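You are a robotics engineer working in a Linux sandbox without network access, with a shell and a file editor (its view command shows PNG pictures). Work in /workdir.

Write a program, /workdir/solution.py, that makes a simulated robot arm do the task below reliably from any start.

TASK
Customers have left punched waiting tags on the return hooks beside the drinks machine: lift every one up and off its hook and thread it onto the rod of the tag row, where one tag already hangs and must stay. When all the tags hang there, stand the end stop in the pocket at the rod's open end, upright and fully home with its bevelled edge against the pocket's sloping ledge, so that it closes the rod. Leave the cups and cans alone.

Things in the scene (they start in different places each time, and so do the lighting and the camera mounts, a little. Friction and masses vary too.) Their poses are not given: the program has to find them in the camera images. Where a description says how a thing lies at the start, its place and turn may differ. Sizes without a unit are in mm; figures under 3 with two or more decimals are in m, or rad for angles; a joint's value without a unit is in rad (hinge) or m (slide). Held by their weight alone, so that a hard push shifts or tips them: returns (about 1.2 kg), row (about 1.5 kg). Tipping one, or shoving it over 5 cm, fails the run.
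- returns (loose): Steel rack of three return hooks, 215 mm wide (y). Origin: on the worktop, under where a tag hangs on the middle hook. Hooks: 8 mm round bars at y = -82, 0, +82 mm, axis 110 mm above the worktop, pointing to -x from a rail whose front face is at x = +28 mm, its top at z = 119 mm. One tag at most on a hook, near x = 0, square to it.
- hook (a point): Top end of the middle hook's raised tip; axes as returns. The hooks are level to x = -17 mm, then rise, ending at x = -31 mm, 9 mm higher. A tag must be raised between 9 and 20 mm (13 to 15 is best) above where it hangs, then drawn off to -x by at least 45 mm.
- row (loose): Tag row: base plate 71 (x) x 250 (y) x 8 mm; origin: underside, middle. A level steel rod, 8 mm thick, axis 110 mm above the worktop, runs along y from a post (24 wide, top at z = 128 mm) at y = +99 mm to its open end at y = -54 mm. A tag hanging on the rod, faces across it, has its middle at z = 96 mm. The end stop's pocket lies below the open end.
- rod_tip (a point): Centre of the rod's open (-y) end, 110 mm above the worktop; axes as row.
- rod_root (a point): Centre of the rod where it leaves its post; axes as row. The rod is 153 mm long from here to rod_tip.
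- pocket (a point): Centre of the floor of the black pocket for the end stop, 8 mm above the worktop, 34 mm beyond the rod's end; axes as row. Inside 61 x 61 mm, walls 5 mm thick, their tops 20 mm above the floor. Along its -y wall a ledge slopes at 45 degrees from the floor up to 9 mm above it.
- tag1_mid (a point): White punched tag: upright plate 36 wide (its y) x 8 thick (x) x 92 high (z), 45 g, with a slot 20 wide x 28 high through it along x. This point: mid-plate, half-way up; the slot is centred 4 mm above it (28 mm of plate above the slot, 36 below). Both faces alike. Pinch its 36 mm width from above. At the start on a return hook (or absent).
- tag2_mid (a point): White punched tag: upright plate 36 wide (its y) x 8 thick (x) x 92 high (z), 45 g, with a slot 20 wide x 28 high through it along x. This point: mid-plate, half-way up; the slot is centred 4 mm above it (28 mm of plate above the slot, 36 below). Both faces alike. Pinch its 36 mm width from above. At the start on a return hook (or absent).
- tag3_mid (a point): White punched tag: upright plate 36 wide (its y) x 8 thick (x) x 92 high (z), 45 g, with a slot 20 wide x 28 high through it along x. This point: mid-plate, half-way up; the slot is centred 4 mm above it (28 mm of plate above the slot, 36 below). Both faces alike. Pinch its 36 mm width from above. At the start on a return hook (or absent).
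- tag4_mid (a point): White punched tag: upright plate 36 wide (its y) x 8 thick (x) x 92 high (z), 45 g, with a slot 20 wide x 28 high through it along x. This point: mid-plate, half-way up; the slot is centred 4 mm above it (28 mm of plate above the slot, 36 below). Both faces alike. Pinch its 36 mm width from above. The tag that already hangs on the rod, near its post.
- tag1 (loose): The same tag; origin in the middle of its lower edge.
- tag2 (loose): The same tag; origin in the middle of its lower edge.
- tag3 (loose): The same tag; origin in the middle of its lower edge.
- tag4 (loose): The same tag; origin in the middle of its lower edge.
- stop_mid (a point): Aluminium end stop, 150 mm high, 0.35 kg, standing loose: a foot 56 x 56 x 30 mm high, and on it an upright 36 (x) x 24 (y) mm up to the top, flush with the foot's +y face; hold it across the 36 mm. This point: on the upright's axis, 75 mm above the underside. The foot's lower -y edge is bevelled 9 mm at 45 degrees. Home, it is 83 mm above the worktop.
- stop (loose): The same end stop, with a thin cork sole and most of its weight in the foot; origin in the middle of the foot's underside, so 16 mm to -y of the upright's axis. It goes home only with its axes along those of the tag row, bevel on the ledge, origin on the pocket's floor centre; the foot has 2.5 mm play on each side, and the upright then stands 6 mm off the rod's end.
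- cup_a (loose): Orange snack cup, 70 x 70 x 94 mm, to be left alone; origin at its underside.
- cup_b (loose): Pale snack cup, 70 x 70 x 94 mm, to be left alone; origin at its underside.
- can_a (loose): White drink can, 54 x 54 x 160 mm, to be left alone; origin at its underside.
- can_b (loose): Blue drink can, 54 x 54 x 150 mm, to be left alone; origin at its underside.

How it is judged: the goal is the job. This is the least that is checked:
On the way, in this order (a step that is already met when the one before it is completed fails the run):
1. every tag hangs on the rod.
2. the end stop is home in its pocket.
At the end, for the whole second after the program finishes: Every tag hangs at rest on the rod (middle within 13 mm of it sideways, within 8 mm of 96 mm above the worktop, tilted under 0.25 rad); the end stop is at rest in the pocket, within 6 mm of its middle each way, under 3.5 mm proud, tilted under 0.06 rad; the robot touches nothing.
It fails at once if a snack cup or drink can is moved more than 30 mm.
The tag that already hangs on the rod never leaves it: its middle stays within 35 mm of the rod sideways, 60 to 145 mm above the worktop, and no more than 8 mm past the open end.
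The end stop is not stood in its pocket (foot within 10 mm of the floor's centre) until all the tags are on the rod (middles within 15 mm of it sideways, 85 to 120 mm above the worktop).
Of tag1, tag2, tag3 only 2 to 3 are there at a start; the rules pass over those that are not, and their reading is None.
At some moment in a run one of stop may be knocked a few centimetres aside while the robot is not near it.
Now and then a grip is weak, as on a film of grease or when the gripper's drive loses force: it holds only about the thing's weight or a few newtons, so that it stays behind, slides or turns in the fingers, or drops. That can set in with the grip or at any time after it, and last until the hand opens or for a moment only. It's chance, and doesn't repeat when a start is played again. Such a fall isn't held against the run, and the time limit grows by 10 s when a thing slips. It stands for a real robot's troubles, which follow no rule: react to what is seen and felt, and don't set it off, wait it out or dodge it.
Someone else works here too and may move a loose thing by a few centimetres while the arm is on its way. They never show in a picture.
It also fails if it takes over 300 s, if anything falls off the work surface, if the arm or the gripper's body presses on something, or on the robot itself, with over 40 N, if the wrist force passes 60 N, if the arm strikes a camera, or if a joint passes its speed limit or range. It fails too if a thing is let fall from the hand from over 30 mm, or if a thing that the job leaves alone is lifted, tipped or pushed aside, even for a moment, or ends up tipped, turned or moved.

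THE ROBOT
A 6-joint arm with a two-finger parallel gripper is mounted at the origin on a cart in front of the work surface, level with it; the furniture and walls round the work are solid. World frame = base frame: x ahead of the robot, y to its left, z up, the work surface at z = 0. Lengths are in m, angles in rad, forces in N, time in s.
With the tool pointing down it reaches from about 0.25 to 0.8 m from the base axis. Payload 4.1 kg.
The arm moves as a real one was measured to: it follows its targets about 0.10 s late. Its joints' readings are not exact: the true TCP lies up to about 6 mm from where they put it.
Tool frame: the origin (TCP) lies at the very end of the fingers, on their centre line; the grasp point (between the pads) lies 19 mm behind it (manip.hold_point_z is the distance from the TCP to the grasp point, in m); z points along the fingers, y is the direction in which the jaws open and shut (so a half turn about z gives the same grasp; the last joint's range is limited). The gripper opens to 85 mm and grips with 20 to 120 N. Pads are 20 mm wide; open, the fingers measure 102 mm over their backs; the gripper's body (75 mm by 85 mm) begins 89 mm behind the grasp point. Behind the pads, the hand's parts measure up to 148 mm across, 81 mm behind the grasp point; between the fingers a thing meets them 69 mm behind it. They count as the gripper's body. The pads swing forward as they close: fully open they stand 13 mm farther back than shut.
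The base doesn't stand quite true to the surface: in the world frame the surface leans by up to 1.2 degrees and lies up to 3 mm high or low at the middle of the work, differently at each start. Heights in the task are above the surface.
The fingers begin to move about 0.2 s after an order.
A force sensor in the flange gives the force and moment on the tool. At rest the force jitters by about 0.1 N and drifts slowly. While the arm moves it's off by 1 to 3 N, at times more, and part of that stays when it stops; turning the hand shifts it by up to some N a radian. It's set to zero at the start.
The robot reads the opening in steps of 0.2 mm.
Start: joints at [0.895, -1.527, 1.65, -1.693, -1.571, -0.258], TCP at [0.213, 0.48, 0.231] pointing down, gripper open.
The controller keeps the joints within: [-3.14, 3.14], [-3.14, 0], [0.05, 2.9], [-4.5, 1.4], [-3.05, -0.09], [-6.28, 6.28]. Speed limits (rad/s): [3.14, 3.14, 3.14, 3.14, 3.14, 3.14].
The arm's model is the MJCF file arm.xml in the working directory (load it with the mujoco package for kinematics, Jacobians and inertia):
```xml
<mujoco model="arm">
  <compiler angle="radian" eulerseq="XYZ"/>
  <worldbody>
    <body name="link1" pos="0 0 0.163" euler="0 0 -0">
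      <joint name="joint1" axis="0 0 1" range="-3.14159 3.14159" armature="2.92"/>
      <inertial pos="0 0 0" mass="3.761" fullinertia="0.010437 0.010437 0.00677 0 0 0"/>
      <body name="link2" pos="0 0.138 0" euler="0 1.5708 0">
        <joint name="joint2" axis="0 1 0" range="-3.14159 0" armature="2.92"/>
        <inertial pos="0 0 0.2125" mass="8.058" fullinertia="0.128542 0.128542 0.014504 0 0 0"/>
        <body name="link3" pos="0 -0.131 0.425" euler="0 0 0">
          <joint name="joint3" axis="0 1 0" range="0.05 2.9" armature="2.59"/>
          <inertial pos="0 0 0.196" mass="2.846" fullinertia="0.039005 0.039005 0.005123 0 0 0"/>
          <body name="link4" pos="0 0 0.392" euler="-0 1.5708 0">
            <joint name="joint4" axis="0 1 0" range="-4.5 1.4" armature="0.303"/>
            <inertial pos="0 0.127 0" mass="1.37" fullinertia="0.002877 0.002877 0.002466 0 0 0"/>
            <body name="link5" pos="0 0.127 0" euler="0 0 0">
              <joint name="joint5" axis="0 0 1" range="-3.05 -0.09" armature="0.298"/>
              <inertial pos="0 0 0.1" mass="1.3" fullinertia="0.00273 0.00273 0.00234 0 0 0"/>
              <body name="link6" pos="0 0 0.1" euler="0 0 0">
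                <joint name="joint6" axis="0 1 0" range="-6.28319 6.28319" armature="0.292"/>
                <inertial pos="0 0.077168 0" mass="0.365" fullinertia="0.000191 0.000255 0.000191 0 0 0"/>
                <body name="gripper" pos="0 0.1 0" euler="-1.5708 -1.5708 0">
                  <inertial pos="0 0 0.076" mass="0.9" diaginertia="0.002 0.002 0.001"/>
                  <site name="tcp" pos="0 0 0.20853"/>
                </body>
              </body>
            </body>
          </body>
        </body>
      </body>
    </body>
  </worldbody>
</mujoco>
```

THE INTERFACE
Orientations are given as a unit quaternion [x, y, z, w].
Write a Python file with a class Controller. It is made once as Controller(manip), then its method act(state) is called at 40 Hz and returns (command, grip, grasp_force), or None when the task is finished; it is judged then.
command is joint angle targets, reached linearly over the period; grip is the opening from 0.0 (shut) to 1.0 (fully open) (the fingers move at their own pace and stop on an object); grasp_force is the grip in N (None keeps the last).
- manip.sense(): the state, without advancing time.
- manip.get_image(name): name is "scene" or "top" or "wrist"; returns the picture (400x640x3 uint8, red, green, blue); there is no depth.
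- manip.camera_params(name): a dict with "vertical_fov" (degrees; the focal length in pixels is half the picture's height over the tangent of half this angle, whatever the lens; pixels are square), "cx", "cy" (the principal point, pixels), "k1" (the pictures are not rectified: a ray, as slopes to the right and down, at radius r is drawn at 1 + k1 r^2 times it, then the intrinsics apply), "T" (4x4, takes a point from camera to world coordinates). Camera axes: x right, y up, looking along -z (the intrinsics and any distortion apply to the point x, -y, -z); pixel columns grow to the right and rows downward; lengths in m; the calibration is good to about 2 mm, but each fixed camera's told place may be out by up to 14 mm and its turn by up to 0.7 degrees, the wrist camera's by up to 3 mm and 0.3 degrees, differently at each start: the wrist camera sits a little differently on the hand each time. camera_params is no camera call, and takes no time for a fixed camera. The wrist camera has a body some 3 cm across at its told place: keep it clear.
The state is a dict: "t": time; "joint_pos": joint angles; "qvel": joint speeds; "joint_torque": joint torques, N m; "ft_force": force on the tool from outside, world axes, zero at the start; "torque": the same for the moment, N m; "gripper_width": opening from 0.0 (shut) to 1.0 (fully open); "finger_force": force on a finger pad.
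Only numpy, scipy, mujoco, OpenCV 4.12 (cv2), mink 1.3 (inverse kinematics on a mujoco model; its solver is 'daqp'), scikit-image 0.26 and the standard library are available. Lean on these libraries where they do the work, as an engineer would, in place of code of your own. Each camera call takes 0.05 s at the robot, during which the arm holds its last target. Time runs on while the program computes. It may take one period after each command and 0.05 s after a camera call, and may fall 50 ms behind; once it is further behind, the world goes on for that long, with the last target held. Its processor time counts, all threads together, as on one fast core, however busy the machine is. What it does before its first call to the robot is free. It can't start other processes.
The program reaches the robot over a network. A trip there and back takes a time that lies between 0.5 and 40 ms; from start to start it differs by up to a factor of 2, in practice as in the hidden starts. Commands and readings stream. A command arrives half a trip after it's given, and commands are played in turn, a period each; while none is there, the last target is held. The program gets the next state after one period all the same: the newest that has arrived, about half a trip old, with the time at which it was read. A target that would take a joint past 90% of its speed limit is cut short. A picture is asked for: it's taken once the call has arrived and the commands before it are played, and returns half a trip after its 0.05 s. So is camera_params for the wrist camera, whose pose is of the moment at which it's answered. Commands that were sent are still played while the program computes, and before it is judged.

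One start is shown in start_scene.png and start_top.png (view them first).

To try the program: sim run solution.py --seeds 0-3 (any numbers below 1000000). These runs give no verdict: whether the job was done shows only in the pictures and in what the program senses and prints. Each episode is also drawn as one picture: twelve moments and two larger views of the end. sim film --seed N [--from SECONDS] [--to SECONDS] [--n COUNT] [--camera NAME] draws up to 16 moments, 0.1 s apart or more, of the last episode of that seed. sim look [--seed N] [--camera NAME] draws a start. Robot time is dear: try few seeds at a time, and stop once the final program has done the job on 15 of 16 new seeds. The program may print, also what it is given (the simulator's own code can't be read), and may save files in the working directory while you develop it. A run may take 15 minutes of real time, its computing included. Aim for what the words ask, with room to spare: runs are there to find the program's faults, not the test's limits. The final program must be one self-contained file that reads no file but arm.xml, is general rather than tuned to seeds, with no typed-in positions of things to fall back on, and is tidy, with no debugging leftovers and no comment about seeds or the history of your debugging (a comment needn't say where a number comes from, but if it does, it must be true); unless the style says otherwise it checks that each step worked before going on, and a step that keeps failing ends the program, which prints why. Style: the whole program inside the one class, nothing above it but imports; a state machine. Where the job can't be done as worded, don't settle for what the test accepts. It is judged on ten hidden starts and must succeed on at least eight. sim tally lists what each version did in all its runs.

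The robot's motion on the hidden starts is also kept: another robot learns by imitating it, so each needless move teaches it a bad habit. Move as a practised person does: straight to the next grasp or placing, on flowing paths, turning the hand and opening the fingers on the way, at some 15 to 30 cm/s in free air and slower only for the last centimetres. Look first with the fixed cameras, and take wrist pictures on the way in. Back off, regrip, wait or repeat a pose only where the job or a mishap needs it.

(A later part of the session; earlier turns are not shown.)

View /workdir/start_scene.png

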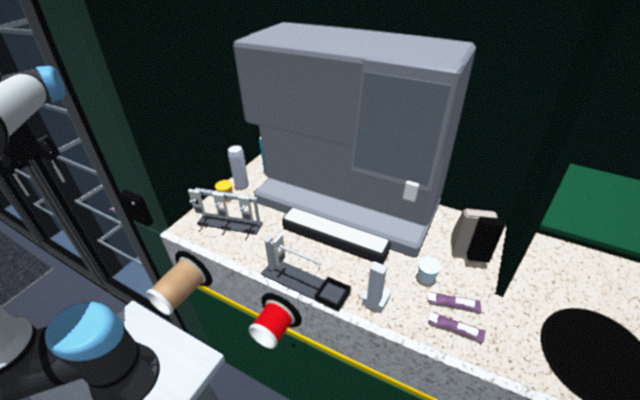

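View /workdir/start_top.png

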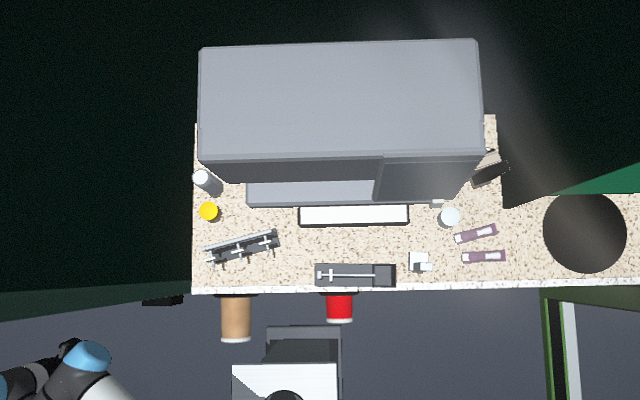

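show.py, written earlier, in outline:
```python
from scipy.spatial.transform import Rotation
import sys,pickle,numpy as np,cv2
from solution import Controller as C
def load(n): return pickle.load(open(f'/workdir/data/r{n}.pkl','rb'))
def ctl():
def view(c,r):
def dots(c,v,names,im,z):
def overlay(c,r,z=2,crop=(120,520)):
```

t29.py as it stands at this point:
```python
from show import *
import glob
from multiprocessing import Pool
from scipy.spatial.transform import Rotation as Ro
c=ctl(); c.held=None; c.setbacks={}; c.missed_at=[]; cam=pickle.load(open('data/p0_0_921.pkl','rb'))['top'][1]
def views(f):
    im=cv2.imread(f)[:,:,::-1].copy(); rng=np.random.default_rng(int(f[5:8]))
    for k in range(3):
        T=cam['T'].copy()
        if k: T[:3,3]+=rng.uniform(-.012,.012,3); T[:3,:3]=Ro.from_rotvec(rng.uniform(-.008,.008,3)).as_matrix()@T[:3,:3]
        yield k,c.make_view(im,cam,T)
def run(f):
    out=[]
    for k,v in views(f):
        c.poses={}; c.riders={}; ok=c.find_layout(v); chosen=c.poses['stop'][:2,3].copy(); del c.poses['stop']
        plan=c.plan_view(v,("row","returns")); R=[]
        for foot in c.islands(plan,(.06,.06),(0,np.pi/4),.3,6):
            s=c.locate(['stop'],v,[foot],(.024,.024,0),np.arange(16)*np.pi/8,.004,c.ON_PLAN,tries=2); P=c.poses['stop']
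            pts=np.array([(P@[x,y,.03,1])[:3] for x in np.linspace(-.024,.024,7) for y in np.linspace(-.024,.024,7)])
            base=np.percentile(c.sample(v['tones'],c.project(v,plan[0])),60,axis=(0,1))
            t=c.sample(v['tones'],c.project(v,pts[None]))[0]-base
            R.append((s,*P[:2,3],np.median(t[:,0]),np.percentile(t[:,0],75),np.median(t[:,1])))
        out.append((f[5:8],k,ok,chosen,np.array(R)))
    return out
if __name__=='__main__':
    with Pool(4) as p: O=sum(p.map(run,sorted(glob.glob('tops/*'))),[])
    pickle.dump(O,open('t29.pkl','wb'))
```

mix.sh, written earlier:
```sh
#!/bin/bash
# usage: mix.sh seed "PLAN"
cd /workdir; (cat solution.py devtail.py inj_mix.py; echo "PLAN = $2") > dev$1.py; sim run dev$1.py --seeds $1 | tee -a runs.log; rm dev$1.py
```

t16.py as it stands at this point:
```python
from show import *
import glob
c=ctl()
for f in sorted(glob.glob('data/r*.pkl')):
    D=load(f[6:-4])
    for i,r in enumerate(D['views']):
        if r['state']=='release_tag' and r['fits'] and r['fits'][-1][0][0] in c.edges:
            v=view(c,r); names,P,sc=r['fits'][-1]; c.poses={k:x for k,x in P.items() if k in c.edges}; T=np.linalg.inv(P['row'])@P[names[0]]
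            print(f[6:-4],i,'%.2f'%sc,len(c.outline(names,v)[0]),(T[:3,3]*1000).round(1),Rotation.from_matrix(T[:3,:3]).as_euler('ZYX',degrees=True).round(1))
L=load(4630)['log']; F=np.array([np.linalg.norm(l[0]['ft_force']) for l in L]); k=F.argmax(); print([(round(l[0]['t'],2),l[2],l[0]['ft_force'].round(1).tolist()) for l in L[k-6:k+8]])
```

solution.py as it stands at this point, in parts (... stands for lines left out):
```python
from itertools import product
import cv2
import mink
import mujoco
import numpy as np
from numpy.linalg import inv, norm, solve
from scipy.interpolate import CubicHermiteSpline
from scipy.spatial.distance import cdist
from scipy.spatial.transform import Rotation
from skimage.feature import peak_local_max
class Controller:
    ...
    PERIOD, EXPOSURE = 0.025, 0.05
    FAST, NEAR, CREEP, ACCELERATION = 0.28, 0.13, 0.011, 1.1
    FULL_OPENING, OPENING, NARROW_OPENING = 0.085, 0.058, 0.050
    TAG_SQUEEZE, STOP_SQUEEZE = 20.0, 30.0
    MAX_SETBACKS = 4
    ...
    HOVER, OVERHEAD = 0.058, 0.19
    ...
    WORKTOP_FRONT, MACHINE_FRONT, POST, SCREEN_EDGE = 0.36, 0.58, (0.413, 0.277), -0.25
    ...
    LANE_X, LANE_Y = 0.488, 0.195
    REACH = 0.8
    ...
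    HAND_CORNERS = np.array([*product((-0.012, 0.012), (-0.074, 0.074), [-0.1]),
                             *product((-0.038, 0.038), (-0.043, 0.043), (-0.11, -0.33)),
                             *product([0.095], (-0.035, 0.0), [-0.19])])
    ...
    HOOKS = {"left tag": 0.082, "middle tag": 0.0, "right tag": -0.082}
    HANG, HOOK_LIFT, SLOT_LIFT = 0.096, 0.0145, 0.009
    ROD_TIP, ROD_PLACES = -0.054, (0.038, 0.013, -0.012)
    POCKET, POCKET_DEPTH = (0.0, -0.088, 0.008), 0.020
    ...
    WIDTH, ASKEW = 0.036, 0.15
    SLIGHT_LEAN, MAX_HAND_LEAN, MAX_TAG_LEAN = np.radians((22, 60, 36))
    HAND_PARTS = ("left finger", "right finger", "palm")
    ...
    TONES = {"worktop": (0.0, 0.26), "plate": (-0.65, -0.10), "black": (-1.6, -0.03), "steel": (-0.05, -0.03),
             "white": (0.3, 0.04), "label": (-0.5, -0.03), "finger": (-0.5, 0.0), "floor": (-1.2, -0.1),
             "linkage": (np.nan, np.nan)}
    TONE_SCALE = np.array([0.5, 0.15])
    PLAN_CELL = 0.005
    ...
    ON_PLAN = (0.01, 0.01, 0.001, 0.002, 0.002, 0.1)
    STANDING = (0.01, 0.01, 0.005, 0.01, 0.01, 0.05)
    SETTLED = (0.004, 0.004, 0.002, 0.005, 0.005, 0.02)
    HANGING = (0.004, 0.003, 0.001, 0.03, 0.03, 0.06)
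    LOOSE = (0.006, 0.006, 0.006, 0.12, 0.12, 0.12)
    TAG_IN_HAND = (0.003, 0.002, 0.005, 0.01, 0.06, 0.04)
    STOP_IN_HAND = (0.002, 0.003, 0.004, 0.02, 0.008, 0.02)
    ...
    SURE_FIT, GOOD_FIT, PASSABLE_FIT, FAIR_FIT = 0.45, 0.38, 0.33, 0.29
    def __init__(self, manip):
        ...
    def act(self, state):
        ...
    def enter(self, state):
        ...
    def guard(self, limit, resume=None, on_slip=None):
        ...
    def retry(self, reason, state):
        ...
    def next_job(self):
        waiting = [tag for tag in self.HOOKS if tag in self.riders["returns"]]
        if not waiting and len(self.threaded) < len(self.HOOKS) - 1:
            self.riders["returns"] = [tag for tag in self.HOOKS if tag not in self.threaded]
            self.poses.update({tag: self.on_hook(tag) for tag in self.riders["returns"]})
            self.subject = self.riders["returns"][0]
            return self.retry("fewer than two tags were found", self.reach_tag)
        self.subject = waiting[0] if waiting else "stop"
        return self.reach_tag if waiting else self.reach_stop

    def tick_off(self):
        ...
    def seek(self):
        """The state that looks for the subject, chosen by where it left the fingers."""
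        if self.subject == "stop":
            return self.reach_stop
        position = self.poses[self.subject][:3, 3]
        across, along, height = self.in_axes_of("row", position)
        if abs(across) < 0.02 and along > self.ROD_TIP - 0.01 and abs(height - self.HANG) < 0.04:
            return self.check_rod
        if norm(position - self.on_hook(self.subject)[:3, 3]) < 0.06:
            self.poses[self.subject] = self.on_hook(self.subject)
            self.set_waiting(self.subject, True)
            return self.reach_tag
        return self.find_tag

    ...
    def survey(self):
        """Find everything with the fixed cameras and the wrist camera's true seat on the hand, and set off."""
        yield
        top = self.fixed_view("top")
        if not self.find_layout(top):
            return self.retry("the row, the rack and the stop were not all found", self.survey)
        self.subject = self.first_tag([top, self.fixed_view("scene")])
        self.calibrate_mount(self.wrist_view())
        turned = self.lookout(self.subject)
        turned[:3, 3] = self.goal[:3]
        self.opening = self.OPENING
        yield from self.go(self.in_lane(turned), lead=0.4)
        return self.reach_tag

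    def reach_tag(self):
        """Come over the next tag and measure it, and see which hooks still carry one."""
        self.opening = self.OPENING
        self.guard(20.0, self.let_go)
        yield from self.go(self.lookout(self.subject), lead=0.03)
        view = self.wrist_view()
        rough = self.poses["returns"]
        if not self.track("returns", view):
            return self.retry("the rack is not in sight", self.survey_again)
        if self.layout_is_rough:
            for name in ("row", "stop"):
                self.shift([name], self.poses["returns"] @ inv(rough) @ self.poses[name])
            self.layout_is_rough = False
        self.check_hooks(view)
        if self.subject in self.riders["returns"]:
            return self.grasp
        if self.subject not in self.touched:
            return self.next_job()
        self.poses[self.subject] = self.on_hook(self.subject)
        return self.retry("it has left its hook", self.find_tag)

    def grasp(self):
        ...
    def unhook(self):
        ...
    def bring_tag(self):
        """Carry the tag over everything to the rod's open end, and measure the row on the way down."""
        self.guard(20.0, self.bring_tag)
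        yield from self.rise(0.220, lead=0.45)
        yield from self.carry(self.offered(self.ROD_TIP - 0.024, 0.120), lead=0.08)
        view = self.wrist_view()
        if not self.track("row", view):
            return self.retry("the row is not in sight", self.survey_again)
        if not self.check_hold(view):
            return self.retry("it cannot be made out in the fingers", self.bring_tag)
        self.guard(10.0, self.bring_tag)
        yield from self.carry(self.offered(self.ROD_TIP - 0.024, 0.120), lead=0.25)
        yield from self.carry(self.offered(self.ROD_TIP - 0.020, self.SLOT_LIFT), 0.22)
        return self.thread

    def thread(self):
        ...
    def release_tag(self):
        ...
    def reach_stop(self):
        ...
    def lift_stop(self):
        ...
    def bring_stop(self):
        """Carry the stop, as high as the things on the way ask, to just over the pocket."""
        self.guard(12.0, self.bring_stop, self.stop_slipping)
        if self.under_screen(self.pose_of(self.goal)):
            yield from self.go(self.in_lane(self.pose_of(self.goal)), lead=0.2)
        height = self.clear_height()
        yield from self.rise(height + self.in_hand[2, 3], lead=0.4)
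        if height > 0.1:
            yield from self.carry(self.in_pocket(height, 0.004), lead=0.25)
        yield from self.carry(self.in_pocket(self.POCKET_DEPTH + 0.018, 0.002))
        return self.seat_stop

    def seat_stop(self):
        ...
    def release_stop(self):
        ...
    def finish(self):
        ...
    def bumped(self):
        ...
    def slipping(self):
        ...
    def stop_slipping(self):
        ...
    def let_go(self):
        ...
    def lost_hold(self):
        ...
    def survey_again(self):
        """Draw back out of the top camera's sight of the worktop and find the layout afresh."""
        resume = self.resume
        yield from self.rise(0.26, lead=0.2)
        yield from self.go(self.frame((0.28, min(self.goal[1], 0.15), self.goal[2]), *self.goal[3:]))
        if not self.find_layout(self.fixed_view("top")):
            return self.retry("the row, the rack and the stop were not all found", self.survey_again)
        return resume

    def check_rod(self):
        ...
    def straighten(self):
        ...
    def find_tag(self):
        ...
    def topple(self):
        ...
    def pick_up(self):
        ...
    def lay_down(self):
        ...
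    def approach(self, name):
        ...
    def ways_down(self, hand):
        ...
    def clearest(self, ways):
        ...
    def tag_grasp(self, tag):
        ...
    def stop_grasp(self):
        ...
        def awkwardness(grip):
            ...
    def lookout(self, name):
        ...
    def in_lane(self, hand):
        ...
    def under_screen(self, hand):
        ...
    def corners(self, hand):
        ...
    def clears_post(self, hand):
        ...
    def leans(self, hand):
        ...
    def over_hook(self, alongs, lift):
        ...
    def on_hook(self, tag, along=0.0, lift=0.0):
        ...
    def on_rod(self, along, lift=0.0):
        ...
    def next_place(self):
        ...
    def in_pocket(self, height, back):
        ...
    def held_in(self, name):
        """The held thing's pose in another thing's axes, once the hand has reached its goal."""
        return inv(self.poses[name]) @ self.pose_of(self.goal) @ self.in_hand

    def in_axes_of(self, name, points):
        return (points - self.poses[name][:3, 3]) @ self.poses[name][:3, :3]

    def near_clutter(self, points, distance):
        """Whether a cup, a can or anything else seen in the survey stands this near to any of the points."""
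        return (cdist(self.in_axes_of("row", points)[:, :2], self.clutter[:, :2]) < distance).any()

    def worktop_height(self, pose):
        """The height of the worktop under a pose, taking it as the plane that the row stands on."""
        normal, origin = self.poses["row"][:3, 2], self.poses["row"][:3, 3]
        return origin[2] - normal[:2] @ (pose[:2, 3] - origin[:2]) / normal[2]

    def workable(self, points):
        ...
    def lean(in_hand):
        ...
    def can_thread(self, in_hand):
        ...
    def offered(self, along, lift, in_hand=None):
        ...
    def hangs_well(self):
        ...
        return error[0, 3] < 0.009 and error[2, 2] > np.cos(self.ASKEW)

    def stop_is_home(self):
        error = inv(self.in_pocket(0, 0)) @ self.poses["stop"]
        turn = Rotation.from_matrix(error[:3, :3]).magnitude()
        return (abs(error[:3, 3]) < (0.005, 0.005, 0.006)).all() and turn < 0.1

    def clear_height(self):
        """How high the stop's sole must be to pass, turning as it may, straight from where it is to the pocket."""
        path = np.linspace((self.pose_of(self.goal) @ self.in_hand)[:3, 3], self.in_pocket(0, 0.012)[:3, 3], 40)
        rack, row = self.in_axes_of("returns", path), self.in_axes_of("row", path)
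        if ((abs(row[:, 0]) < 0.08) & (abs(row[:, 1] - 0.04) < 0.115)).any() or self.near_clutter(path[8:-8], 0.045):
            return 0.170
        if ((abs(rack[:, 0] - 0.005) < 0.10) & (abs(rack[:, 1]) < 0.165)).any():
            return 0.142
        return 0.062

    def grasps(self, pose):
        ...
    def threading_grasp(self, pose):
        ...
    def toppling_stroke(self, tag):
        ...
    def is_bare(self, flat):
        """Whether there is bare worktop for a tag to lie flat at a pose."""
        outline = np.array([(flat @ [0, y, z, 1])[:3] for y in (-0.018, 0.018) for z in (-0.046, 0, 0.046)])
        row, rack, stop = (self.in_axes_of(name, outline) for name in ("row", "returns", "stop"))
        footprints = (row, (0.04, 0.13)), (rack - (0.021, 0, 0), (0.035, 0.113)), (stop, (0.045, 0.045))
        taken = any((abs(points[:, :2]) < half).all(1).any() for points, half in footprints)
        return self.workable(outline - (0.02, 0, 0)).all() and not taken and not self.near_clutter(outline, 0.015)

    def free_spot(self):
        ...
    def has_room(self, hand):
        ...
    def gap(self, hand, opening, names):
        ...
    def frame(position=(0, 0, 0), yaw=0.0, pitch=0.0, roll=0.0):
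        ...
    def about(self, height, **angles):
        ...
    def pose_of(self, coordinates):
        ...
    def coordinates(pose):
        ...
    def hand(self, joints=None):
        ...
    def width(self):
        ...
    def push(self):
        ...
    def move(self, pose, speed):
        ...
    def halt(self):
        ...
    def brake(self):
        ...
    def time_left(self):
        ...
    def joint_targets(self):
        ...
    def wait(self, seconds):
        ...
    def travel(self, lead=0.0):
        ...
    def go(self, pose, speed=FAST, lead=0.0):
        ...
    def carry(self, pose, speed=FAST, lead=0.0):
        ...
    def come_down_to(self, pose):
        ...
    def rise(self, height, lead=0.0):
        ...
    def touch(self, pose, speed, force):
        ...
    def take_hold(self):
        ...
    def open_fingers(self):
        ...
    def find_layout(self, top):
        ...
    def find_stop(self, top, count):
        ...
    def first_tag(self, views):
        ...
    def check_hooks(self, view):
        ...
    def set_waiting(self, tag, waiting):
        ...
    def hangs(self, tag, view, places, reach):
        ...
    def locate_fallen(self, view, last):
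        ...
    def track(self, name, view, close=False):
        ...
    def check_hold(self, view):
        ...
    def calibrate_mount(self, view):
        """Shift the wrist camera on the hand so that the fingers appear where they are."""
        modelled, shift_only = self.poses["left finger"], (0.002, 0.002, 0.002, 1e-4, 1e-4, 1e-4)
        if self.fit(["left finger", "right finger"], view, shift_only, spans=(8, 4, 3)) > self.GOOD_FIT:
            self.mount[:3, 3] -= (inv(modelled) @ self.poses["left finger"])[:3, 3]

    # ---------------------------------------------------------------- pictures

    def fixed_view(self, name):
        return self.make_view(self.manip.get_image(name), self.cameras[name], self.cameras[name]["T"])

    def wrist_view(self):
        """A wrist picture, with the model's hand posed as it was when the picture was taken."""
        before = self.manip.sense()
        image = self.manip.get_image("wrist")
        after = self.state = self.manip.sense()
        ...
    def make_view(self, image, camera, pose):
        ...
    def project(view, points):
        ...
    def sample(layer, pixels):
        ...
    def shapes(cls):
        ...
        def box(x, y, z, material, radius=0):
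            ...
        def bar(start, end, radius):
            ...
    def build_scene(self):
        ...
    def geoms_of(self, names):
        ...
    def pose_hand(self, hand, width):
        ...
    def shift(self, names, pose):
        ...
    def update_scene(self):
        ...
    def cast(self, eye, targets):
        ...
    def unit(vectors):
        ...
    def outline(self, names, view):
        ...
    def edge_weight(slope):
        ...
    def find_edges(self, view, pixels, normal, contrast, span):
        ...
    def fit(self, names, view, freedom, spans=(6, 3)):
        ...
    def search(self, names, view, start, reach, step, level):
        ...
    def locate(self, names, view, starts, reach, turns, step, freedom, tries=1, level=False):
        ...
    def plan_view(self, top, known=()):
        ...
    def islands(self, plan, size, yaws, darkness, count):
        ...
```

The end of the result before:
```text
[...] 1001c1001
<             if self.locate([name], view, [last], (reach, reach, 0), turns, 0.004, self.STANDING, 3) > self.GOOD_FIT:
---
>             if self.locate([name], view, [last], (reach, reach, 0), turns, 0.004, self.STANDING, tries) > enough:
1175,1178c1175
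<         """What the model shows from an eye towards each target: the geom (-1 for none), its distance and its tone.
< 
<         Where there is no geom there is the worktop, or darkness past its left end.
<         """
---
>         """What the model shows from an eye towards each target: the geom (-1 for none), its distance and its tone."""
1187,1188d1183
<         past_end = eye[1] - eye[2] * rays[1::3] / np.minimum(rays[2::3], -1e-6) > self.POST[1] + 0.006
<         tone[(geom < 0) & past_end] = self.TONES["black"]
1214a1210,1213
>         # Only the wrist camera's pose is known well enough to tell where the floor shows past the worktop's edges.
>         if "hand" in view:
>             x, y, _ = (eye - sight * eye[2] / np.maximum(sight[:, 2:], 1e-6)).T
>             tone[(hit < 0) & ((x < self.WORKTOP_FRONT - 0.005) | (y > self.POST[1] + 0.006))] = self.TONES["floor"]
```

```bash
cd /workdir && python3 - <<'E'
s=open('solution.py').read()
def rep(a,b):
    global s
    assert s.count(a)==1,(s.count(a),a)
    s=s.replace(a,b)
rep('''        """Draw back out of the top camera's sight of the worktop and find the layout afresh."""''','''        """Draw back out of the top camera's sight of the worktop and find the stop, or the whole layout, afresh."""''')
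rep('''        if not self.find_layout(self.fixed_view("top")):
            return self.retry("the row, the rack and the stop were not all found", self.survey_again)
''','''        top = self.fixed_view("top")
        if self.subject == "stop":
            found = self.find_stop(top, 6) > self.FAIR_FIT
            return self.reach_stop if found else self.retry("it cannot be found", self.survey_again)
        if not self.find_layout(top):
            return self.retry("the row, the rack and the stop were not all found", self.survey_again)
''')
open('solution.py','w').write(s)
E
awk 'length>120{print FILENAME": "FNR}' solution.py; export OMP_NUM_THREADS=1 OPENBLAS_NUM_THREADS=1; python3 - <<'E'
from show import *
import glob,time
c=ctl(); c.held=None; c.setbacks={}
# every recorded first top picture and re-survey, with the row and rack at their wrist-measured poses
err=[]
for f in sorted(glob.glob('data/r*.pkl')):
    D=load(f[6:-4]); R=[v for v in D['views'] if v['state']=='reach_stop' and v['fits']]
    if not R or not all(n in c.edges for n in R[0]['before']): continue
    for k,v in enumerate(D['views']):
        if k and v['state']!='survey_again': continue
        S=[x for x in D['views'][1]['before'].items() if x[0]=='stop'][0][1] if k==0 else R[-1]['fits'][-1][1]['stop']
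        c.poses=dict(R[0]['before']); c.riders={'row':[],'returns':[]}; c.missed_at=[S[:2,3]]; w=view(c,v); del w['hand']; t=time.time(); s=c.find_stop(w,6); e=np.linalg.norm((c.poses['stop']-S)[:2,3]); err.append(e)
        if e>.025 or k: print(f[6:-4],k,round(s,2),round(e*1000),'%.2f s'%(time.time()-t))
print(len(err),(np.array(err)<.025).sum())
E
sed -n '/def survey_again/,/def check_rod/p' solution.py
```

```text
10284 14 0.5 11 0.31 s
10284 16 0.55 11 0.31 s
10284 17 0.55 11 0.30 s
10284 19 0.47 11 0.30 s
4937 4 0.59 23 0.38 s
4937 13 0.6 23 0.36 s
4937 23 0.63 18 0.37 s
6420 21 0.43 77 0.30 s
7261 0 0.58 98 0.32 s
7490 0 0.54 98 0.31 s
38 35
    def survey_again(self):
        """Draw back out of the top camera's sight of the worktop and find the stop, or the whole layout, afresh."""
        resume = self.resume
        yield from self.rise(0.26, lead=0.2)
        yield from self.go(self.frame((0.28, min(self.goal[1], 0.15), self.goal[2]), *self.goal[3:]))
        top = self.fixed_view("top")
        if self.subject == "stop":
            found = self.find_stop(top, 6) > self.FAIR_FIT
            return self.reach_stop if found else self.retry("it cannot be found", self.survey_again)
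        if not self.find_layout(top):
            return self.retry("the row, the rack and the stop were not all found", self.survey_again)
        return resume

    def check_rod(self):
```

```bash
cd /workdir && python3 show.py 7490 | grep "v0 stop\|v18 stop"; python3 - <<'E'
from show import *
c=ctl(); c.held=None; c.setbacks={}; ims=[]
for pid,k in((7490,0),(6420,21)):
    D=load(pid); R=[v for v in D['views'] if v['state']=='reach_stop' and v['fits']]; v=D['views'][k]
    S=D['views'][1]['before']['stop'] if k==0 else R[-1]['fits'][-1][1]['stop']
    c.poses=dict(R[0]['before']); c.riders={'row':[],'returns':[]}; c.missed_at=[S[:2,3]]; w=view(c,v); del w['hand']; s=c.find_stop(w,6); print(s,c.poses['stop'][:2,3],S[:2,3],v['held'],len(c.outline(['stop'],w)[0]))
    o=cv2.resize(v['im'][:,:,::-1],None,fx=3,fy=3,interpolation=cv2.INTER_CUBIC); dots(c,w,['stop'],o,3); ims.append(o[500:950,450:1650])
sheet(ims,1,'a0.png')
E
```

View /workdir/a0.png

```text
0.05    v0 stop score 0.57 world [509.4 -477.4 -0.1] [-165.8 -0.0 0.0] 88 ms
28.66    v18 stop score 0.65 world [511.6 -473.2 -2.3] [-160.8 0.0 0.7] 24 ms
0.5402889937658603 [ 0.58 -0.55] [ 0.51 -0.48] None 38
0.43288725373716636 [ 0.45 -0.42] [ 0.52 -0.46] stop 139
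```

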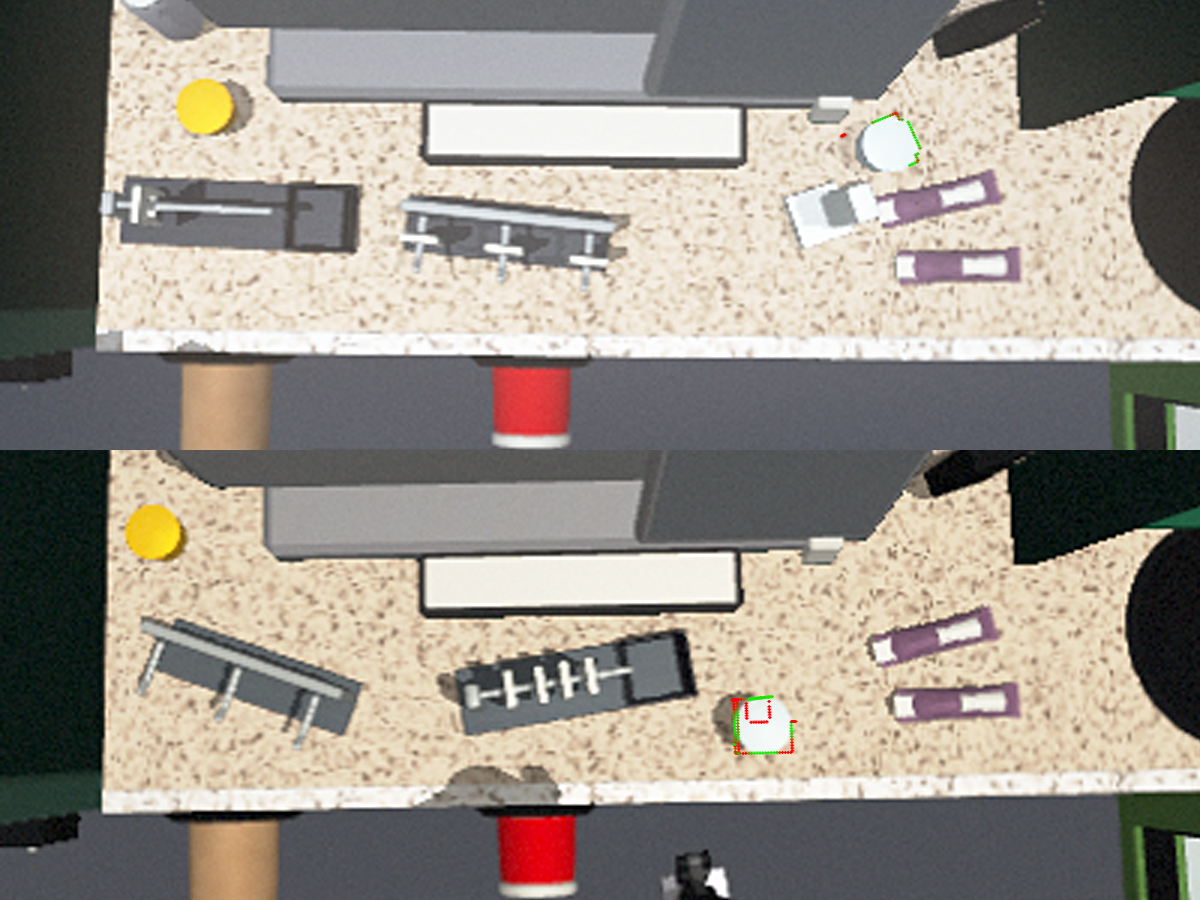

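```bash
cd /workdir && sim tally | tail -12 | cut -c1-190; cat > t40.py <<'E'
from t29 import *
def run(f):
    k,v=next(views(f)); c.poses={}; c.riders={}; c.setbacks={'not all found':0}; c.find_layout(v); R=c.poses['row']; return int(f[5:8]),dict(c.poses),c.clutter@R[:3,:3].T+R[:3,3]
if __name__=='__main__':
    with Pool(4) as p: L=p.map(run,sorted(glob.glob('tops/*')))
    pickle.dump(L,open('layouts2.pkl','wb')); ims=[]
    for s,P,cl in L:
        S=P['stop'][:2,3]; near=cl[(cl[:,0]<S[0]+.01)&(cl[:,0]<.52)&(cl[:,1]>-.52)&(cl[:,1]<-.3)]
        if len(near)>25 or S[0]>.495:
            print(s,S,len(near),near[:,:2].mean(0) if len(near) else '')
            k,v=next(views(f'tops/{s}.png')); o=cv2.resize(v['image'][:,:,::-1].astype(np.uint8),None,fx=3,fy=3,interpolation=cv2.INTER_CUBIC)
            for q in c.project(v,cl): cv2.circle(o,tuple(((q+.5)*3).astype(int)),1,(255,0,255),-1)
            o=o[560:900,1080:1480].copy(); cv2.putText(o,str(s),(5,20),0,.7,(0,255,255),2); ims.append(o)
    sheet(ims,5,'a0.png')
E
OMP_NUM_THREADS=1 OPENBLAS_NUM_THREADS=1 python3 t40.py
```

View /workdir/a0.png

```text
version 28, dev228.py: 4 runs, on seeds 139,179,221,228; peak wrist force 41 N, highest fall 1 mm, largest shift of a thing to be left alone 7 mm
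version 29, dev179.py: 3 runs, on seeds 165,179,221; peak wrist force 43 N, highest fall 0 mm, largest shift of a thing to be left alone 0 mm
version 30, dev212.py: 3 runs, on seeds 165,212,221; peak wrist force 24 N, highest fall 1 mm, largest shift of a thing to be left alone 1 mm
version 31, dev149.py: 4 runs, on seeds 111,149,205,221; peak wrist force 15 N, highest fall 0 mm, largest shift of a thing to be left alone 1 mm
version 32, solution.py: 4 runs, on seeds 300-303; peak wrist force 16 N, highest fall 1 mm, largest shift of a thing to be left alone 0 mm
version 33, solution.py: 4 runs, on seeds 304-307; peak wrist force 17 N, highest fall 1 mm, largest shift of a thing to be left alone 0 mm
version 34, solution.py: 8 runs, on seeds 308-315; peak wrist force 42 N, highest fall 0 mm, largest shift of a thing to be left alone 23 mm
version 35, dev315.py: 1 runs, on seeds 315; peak wrist force 9 N, highest fall 0 mm, largest shift of a thing to be left alone 23 mm
version 36, dev221.py: 1 runs, on seeds 221; peak wrist force 16 N, highest fall 4 mm, largest shift of a thing to be left alone 0 mm
version 37, solution.py: 8 runs, on seeds 316-323; peak wrist force 18 N, highest fall 8 mm, largest shift of a thing to be left alone 2 mm
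version 38, dev321.py: 1 runs, on seeds 321; peak wrist force 16 N, highest fall 0 mm, largest shift of a thing to be left alone 0 mm
The program as it stands hasn't run.
166 [ 0.5  -0.44] 6 [ 0.49 -0.51]
170 [ 0.5  -0.43] 5 [ 0.49 -0.52]
179 [ 0.51 -0.43] 159 [ 0.44 -0.4 ]
205 [ 0.5  -0.45] 0 
212 [ 0.5  -0.44] 0 
221 [ 0.5  -0.42] 19 [ 0.49 -0.51]
429 [ 0.5  -0.46] 0
```

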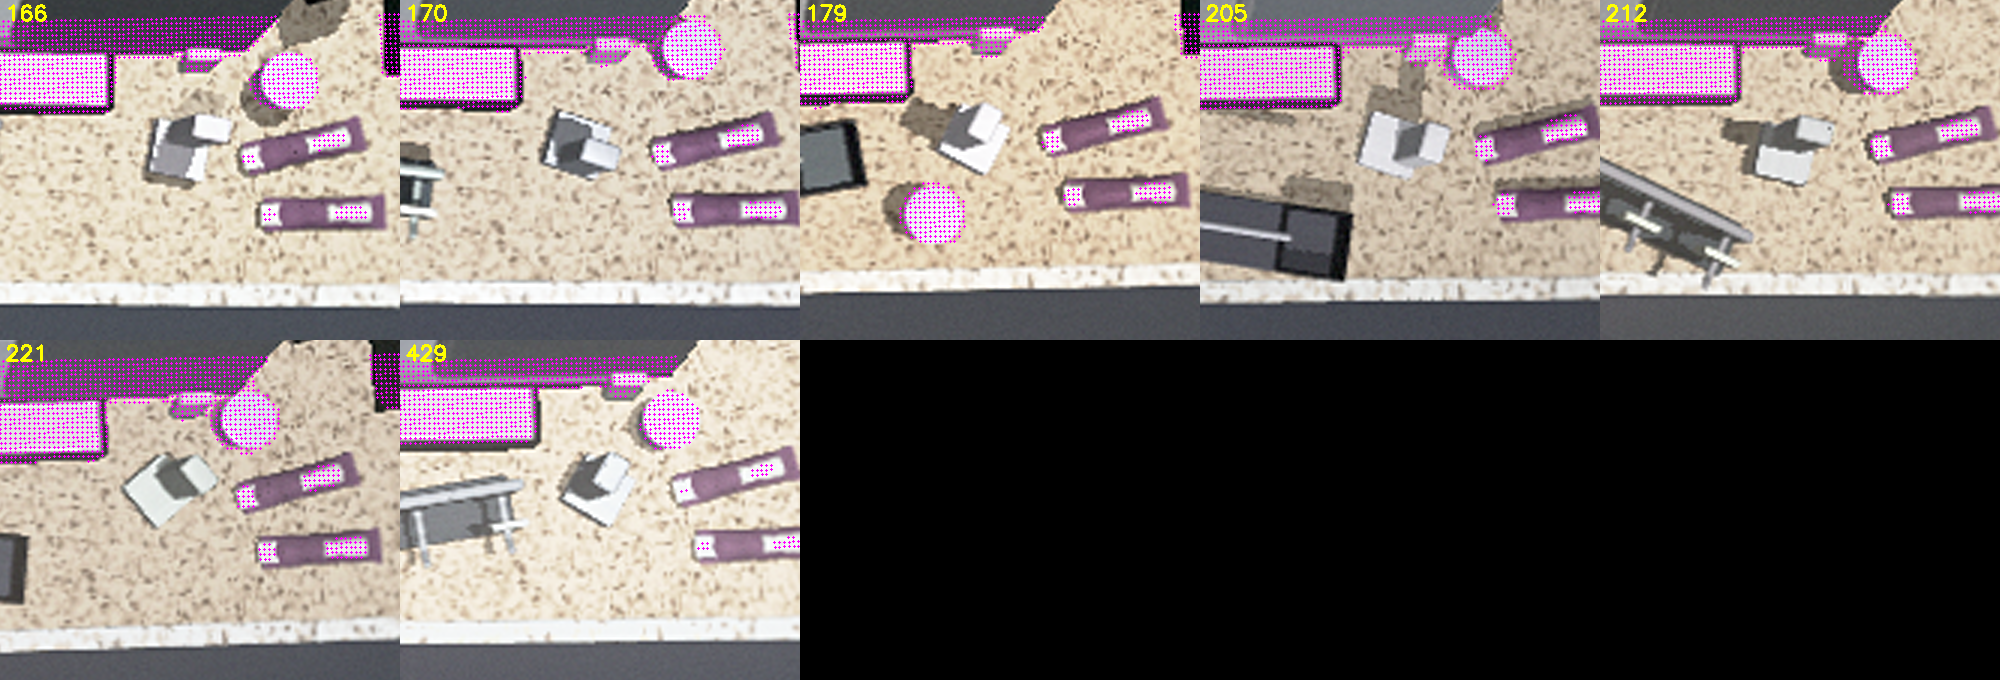

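```bash
cd /workdir && python3 - <<'E'
s=open('solution.py').read()
def rep(a,b):
    global s
    assert s.count(a)==1,(s.count(a),a)
    s=s.replace(a,b)
def between(a,b,new):
    global s
    i=s.index(a); j=s.index(b,i); s=s[:i]+new+s[j:]
between("    def near_clutter","    def worktop_height",'''    def clutter_gap(self, *points):
        """How near a cup, a can or anything else seen in the survey stands to any of the points."""
        return cdist(self.in_axes_of("row", points)[:, :2], self.clutter[:, :2]).min(initial=np.inf)

''')
rep("or self.near_clutter(path[8:-8], 0.045):","or self.clutter_gap(*path[8:-8]) < 0.045:")
rep("and not self.near_clutter(outline, 0.015)","and self.clutter_gap(*outline) > 0.015")
rep("            yield from self.go(self.in_lane(self.pose_of(self.goal)), lead=0.2)\n","            yield from self.carry(self.drawn_out(), lead=0.2)\n")
rep('''    def clear_height(self):''','''    def drawn_out(self):
        """The held stop's pose once it is drawn out from under the screen: straight back, or else past a cup."""
        back = self.in_lane(self.pose_of(self.goal)) @ self.in_hand
        poses = [self.frame((0, aside, 0)) @ back for aside in (0, 0.015, -0.015, 0.03, -0.03)]
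        return max(poses, key=lambda pose: min(self.clutter_gap(pose[:3, 3]), 0.045))

    def clear_height(self):''')
rep('''    def fixed_view(self, name):
''','''    def fixed_view(self, name):
        self.pose_hand(self.hand(), self.width())
''')
open('solution.py','w').write(s)
E
awk 'length>120{print FILENAME": "FNR}' solution.py; f=$(sim film --seed 315 --from 10.6 --to 11.5 --n 4 --camera top | sed 's/.*: //'); cp $f a1.png; ./mix.sh 179 "[('stop',('blind','stop'))]" > o179; head -2 o179 | cut -c1-200; sed -n '/reach_stop/,$p' o179 | cut -c1-170; sim tally | tail -2
```

View /workdir/a1.png

```text
seed 179: ran (42.44 s, 1.29 s of it while the program computed)
  peaks (forces smoothed over 0.04 s; joint_speed as a share of its limit): {'wrist_N': 11.69, 'joint_speed': 0.76}
    27.38 >> reach_stop stop
    29.29 INJECT stop ('blind', 'stop')
    inject stop ('blind', 'stop') 29.2917
    29.3 s, stop: it is not in sight
    29.29 >> survey_again stop
    31.02    v19 stop score 0.36 world [450.3 -423.0 -0.0] [84.6 0.0 0.0] 39 ms
    31.02    v19 stop score 0.71 world [531.1 -468.8 -0.1] [-26.7 -0.0 -0.0] 36 ms
    31.02    v19 stop score 0.33 world [470.7 -673.4 -0.0] [2.3 -0.0 0.0] 55 ms
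    31.02    v19 stop score 0.29 world [377.7 151.3 -0.0] [112.8 0.0 0.0] 60 ms
    31.02    v19 stop score 0.37 world [345.8 56.7 0.0] [-179.8 -0.0 -0.0] 48 ms
    31.02    v19 stop score 0.43 world [367.3 -175.0 -0.0] [-178.1 -0.0 0.0] 32 ms
    31.02 >> reach_stop stop
    32.67    v20 stop score 0.65 world [519.8 -456.5 -1.6] [-29.9 0.4 -0.3] 36 ms
    32.67 >> grasp stop
    34.60 >> lift_stop stop
    34.98    v21 stop score 0.57 hand [36.3 -0.6 -96.9] [90.1 0.4 -10.2] 4 ms
    34.98    v21 stop score 0.56 hand [36.2 -0.7 -98.3] [90.1 0.4 -10.3] 28 ms
    34.98 >> bring_stop stop
    37.61 >> seat_stop stop
    37.76    v22 row score 0.70 world [487.9 -217.9 -0.4] [8.5 1.1 -1.5] 12 ms
    37.76    v22 stop score 0.56 hand [37.2 -0.2 -93.7] [90.1 0.2 -11.1] 4 ms
    37.76    v22 stop score 0.56 hand [37.4 -0.2 -92.6] [90.1 0.2 -11.4] 32 ms
    39.78 >> release_stop stop
    40.22    v23 row score 0.65 world [487.8 -217.8 0.5] [8.7 1.2 -1.1] 8 ms
    40.22    v23 stop score 0.59 world [501.2 -305.6 10.9] [8.5 1.2 -1.2] 4 ms
    40.22 >> finish stop
    Done at 40.9 s: 3 tags threaded and the stop is home.
    saved /workdir/data/r10637.pkl
seed 179 drawn, picture: /workdir/pics/film_107_179.png
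1 run
version 39, dev179.py: 1 runs, on seeds 179; peak wrist force 12 N, highest fall 0 mm, largest shift of a thing to be left alone 0 mm
The program as it stands hasn't run.
```

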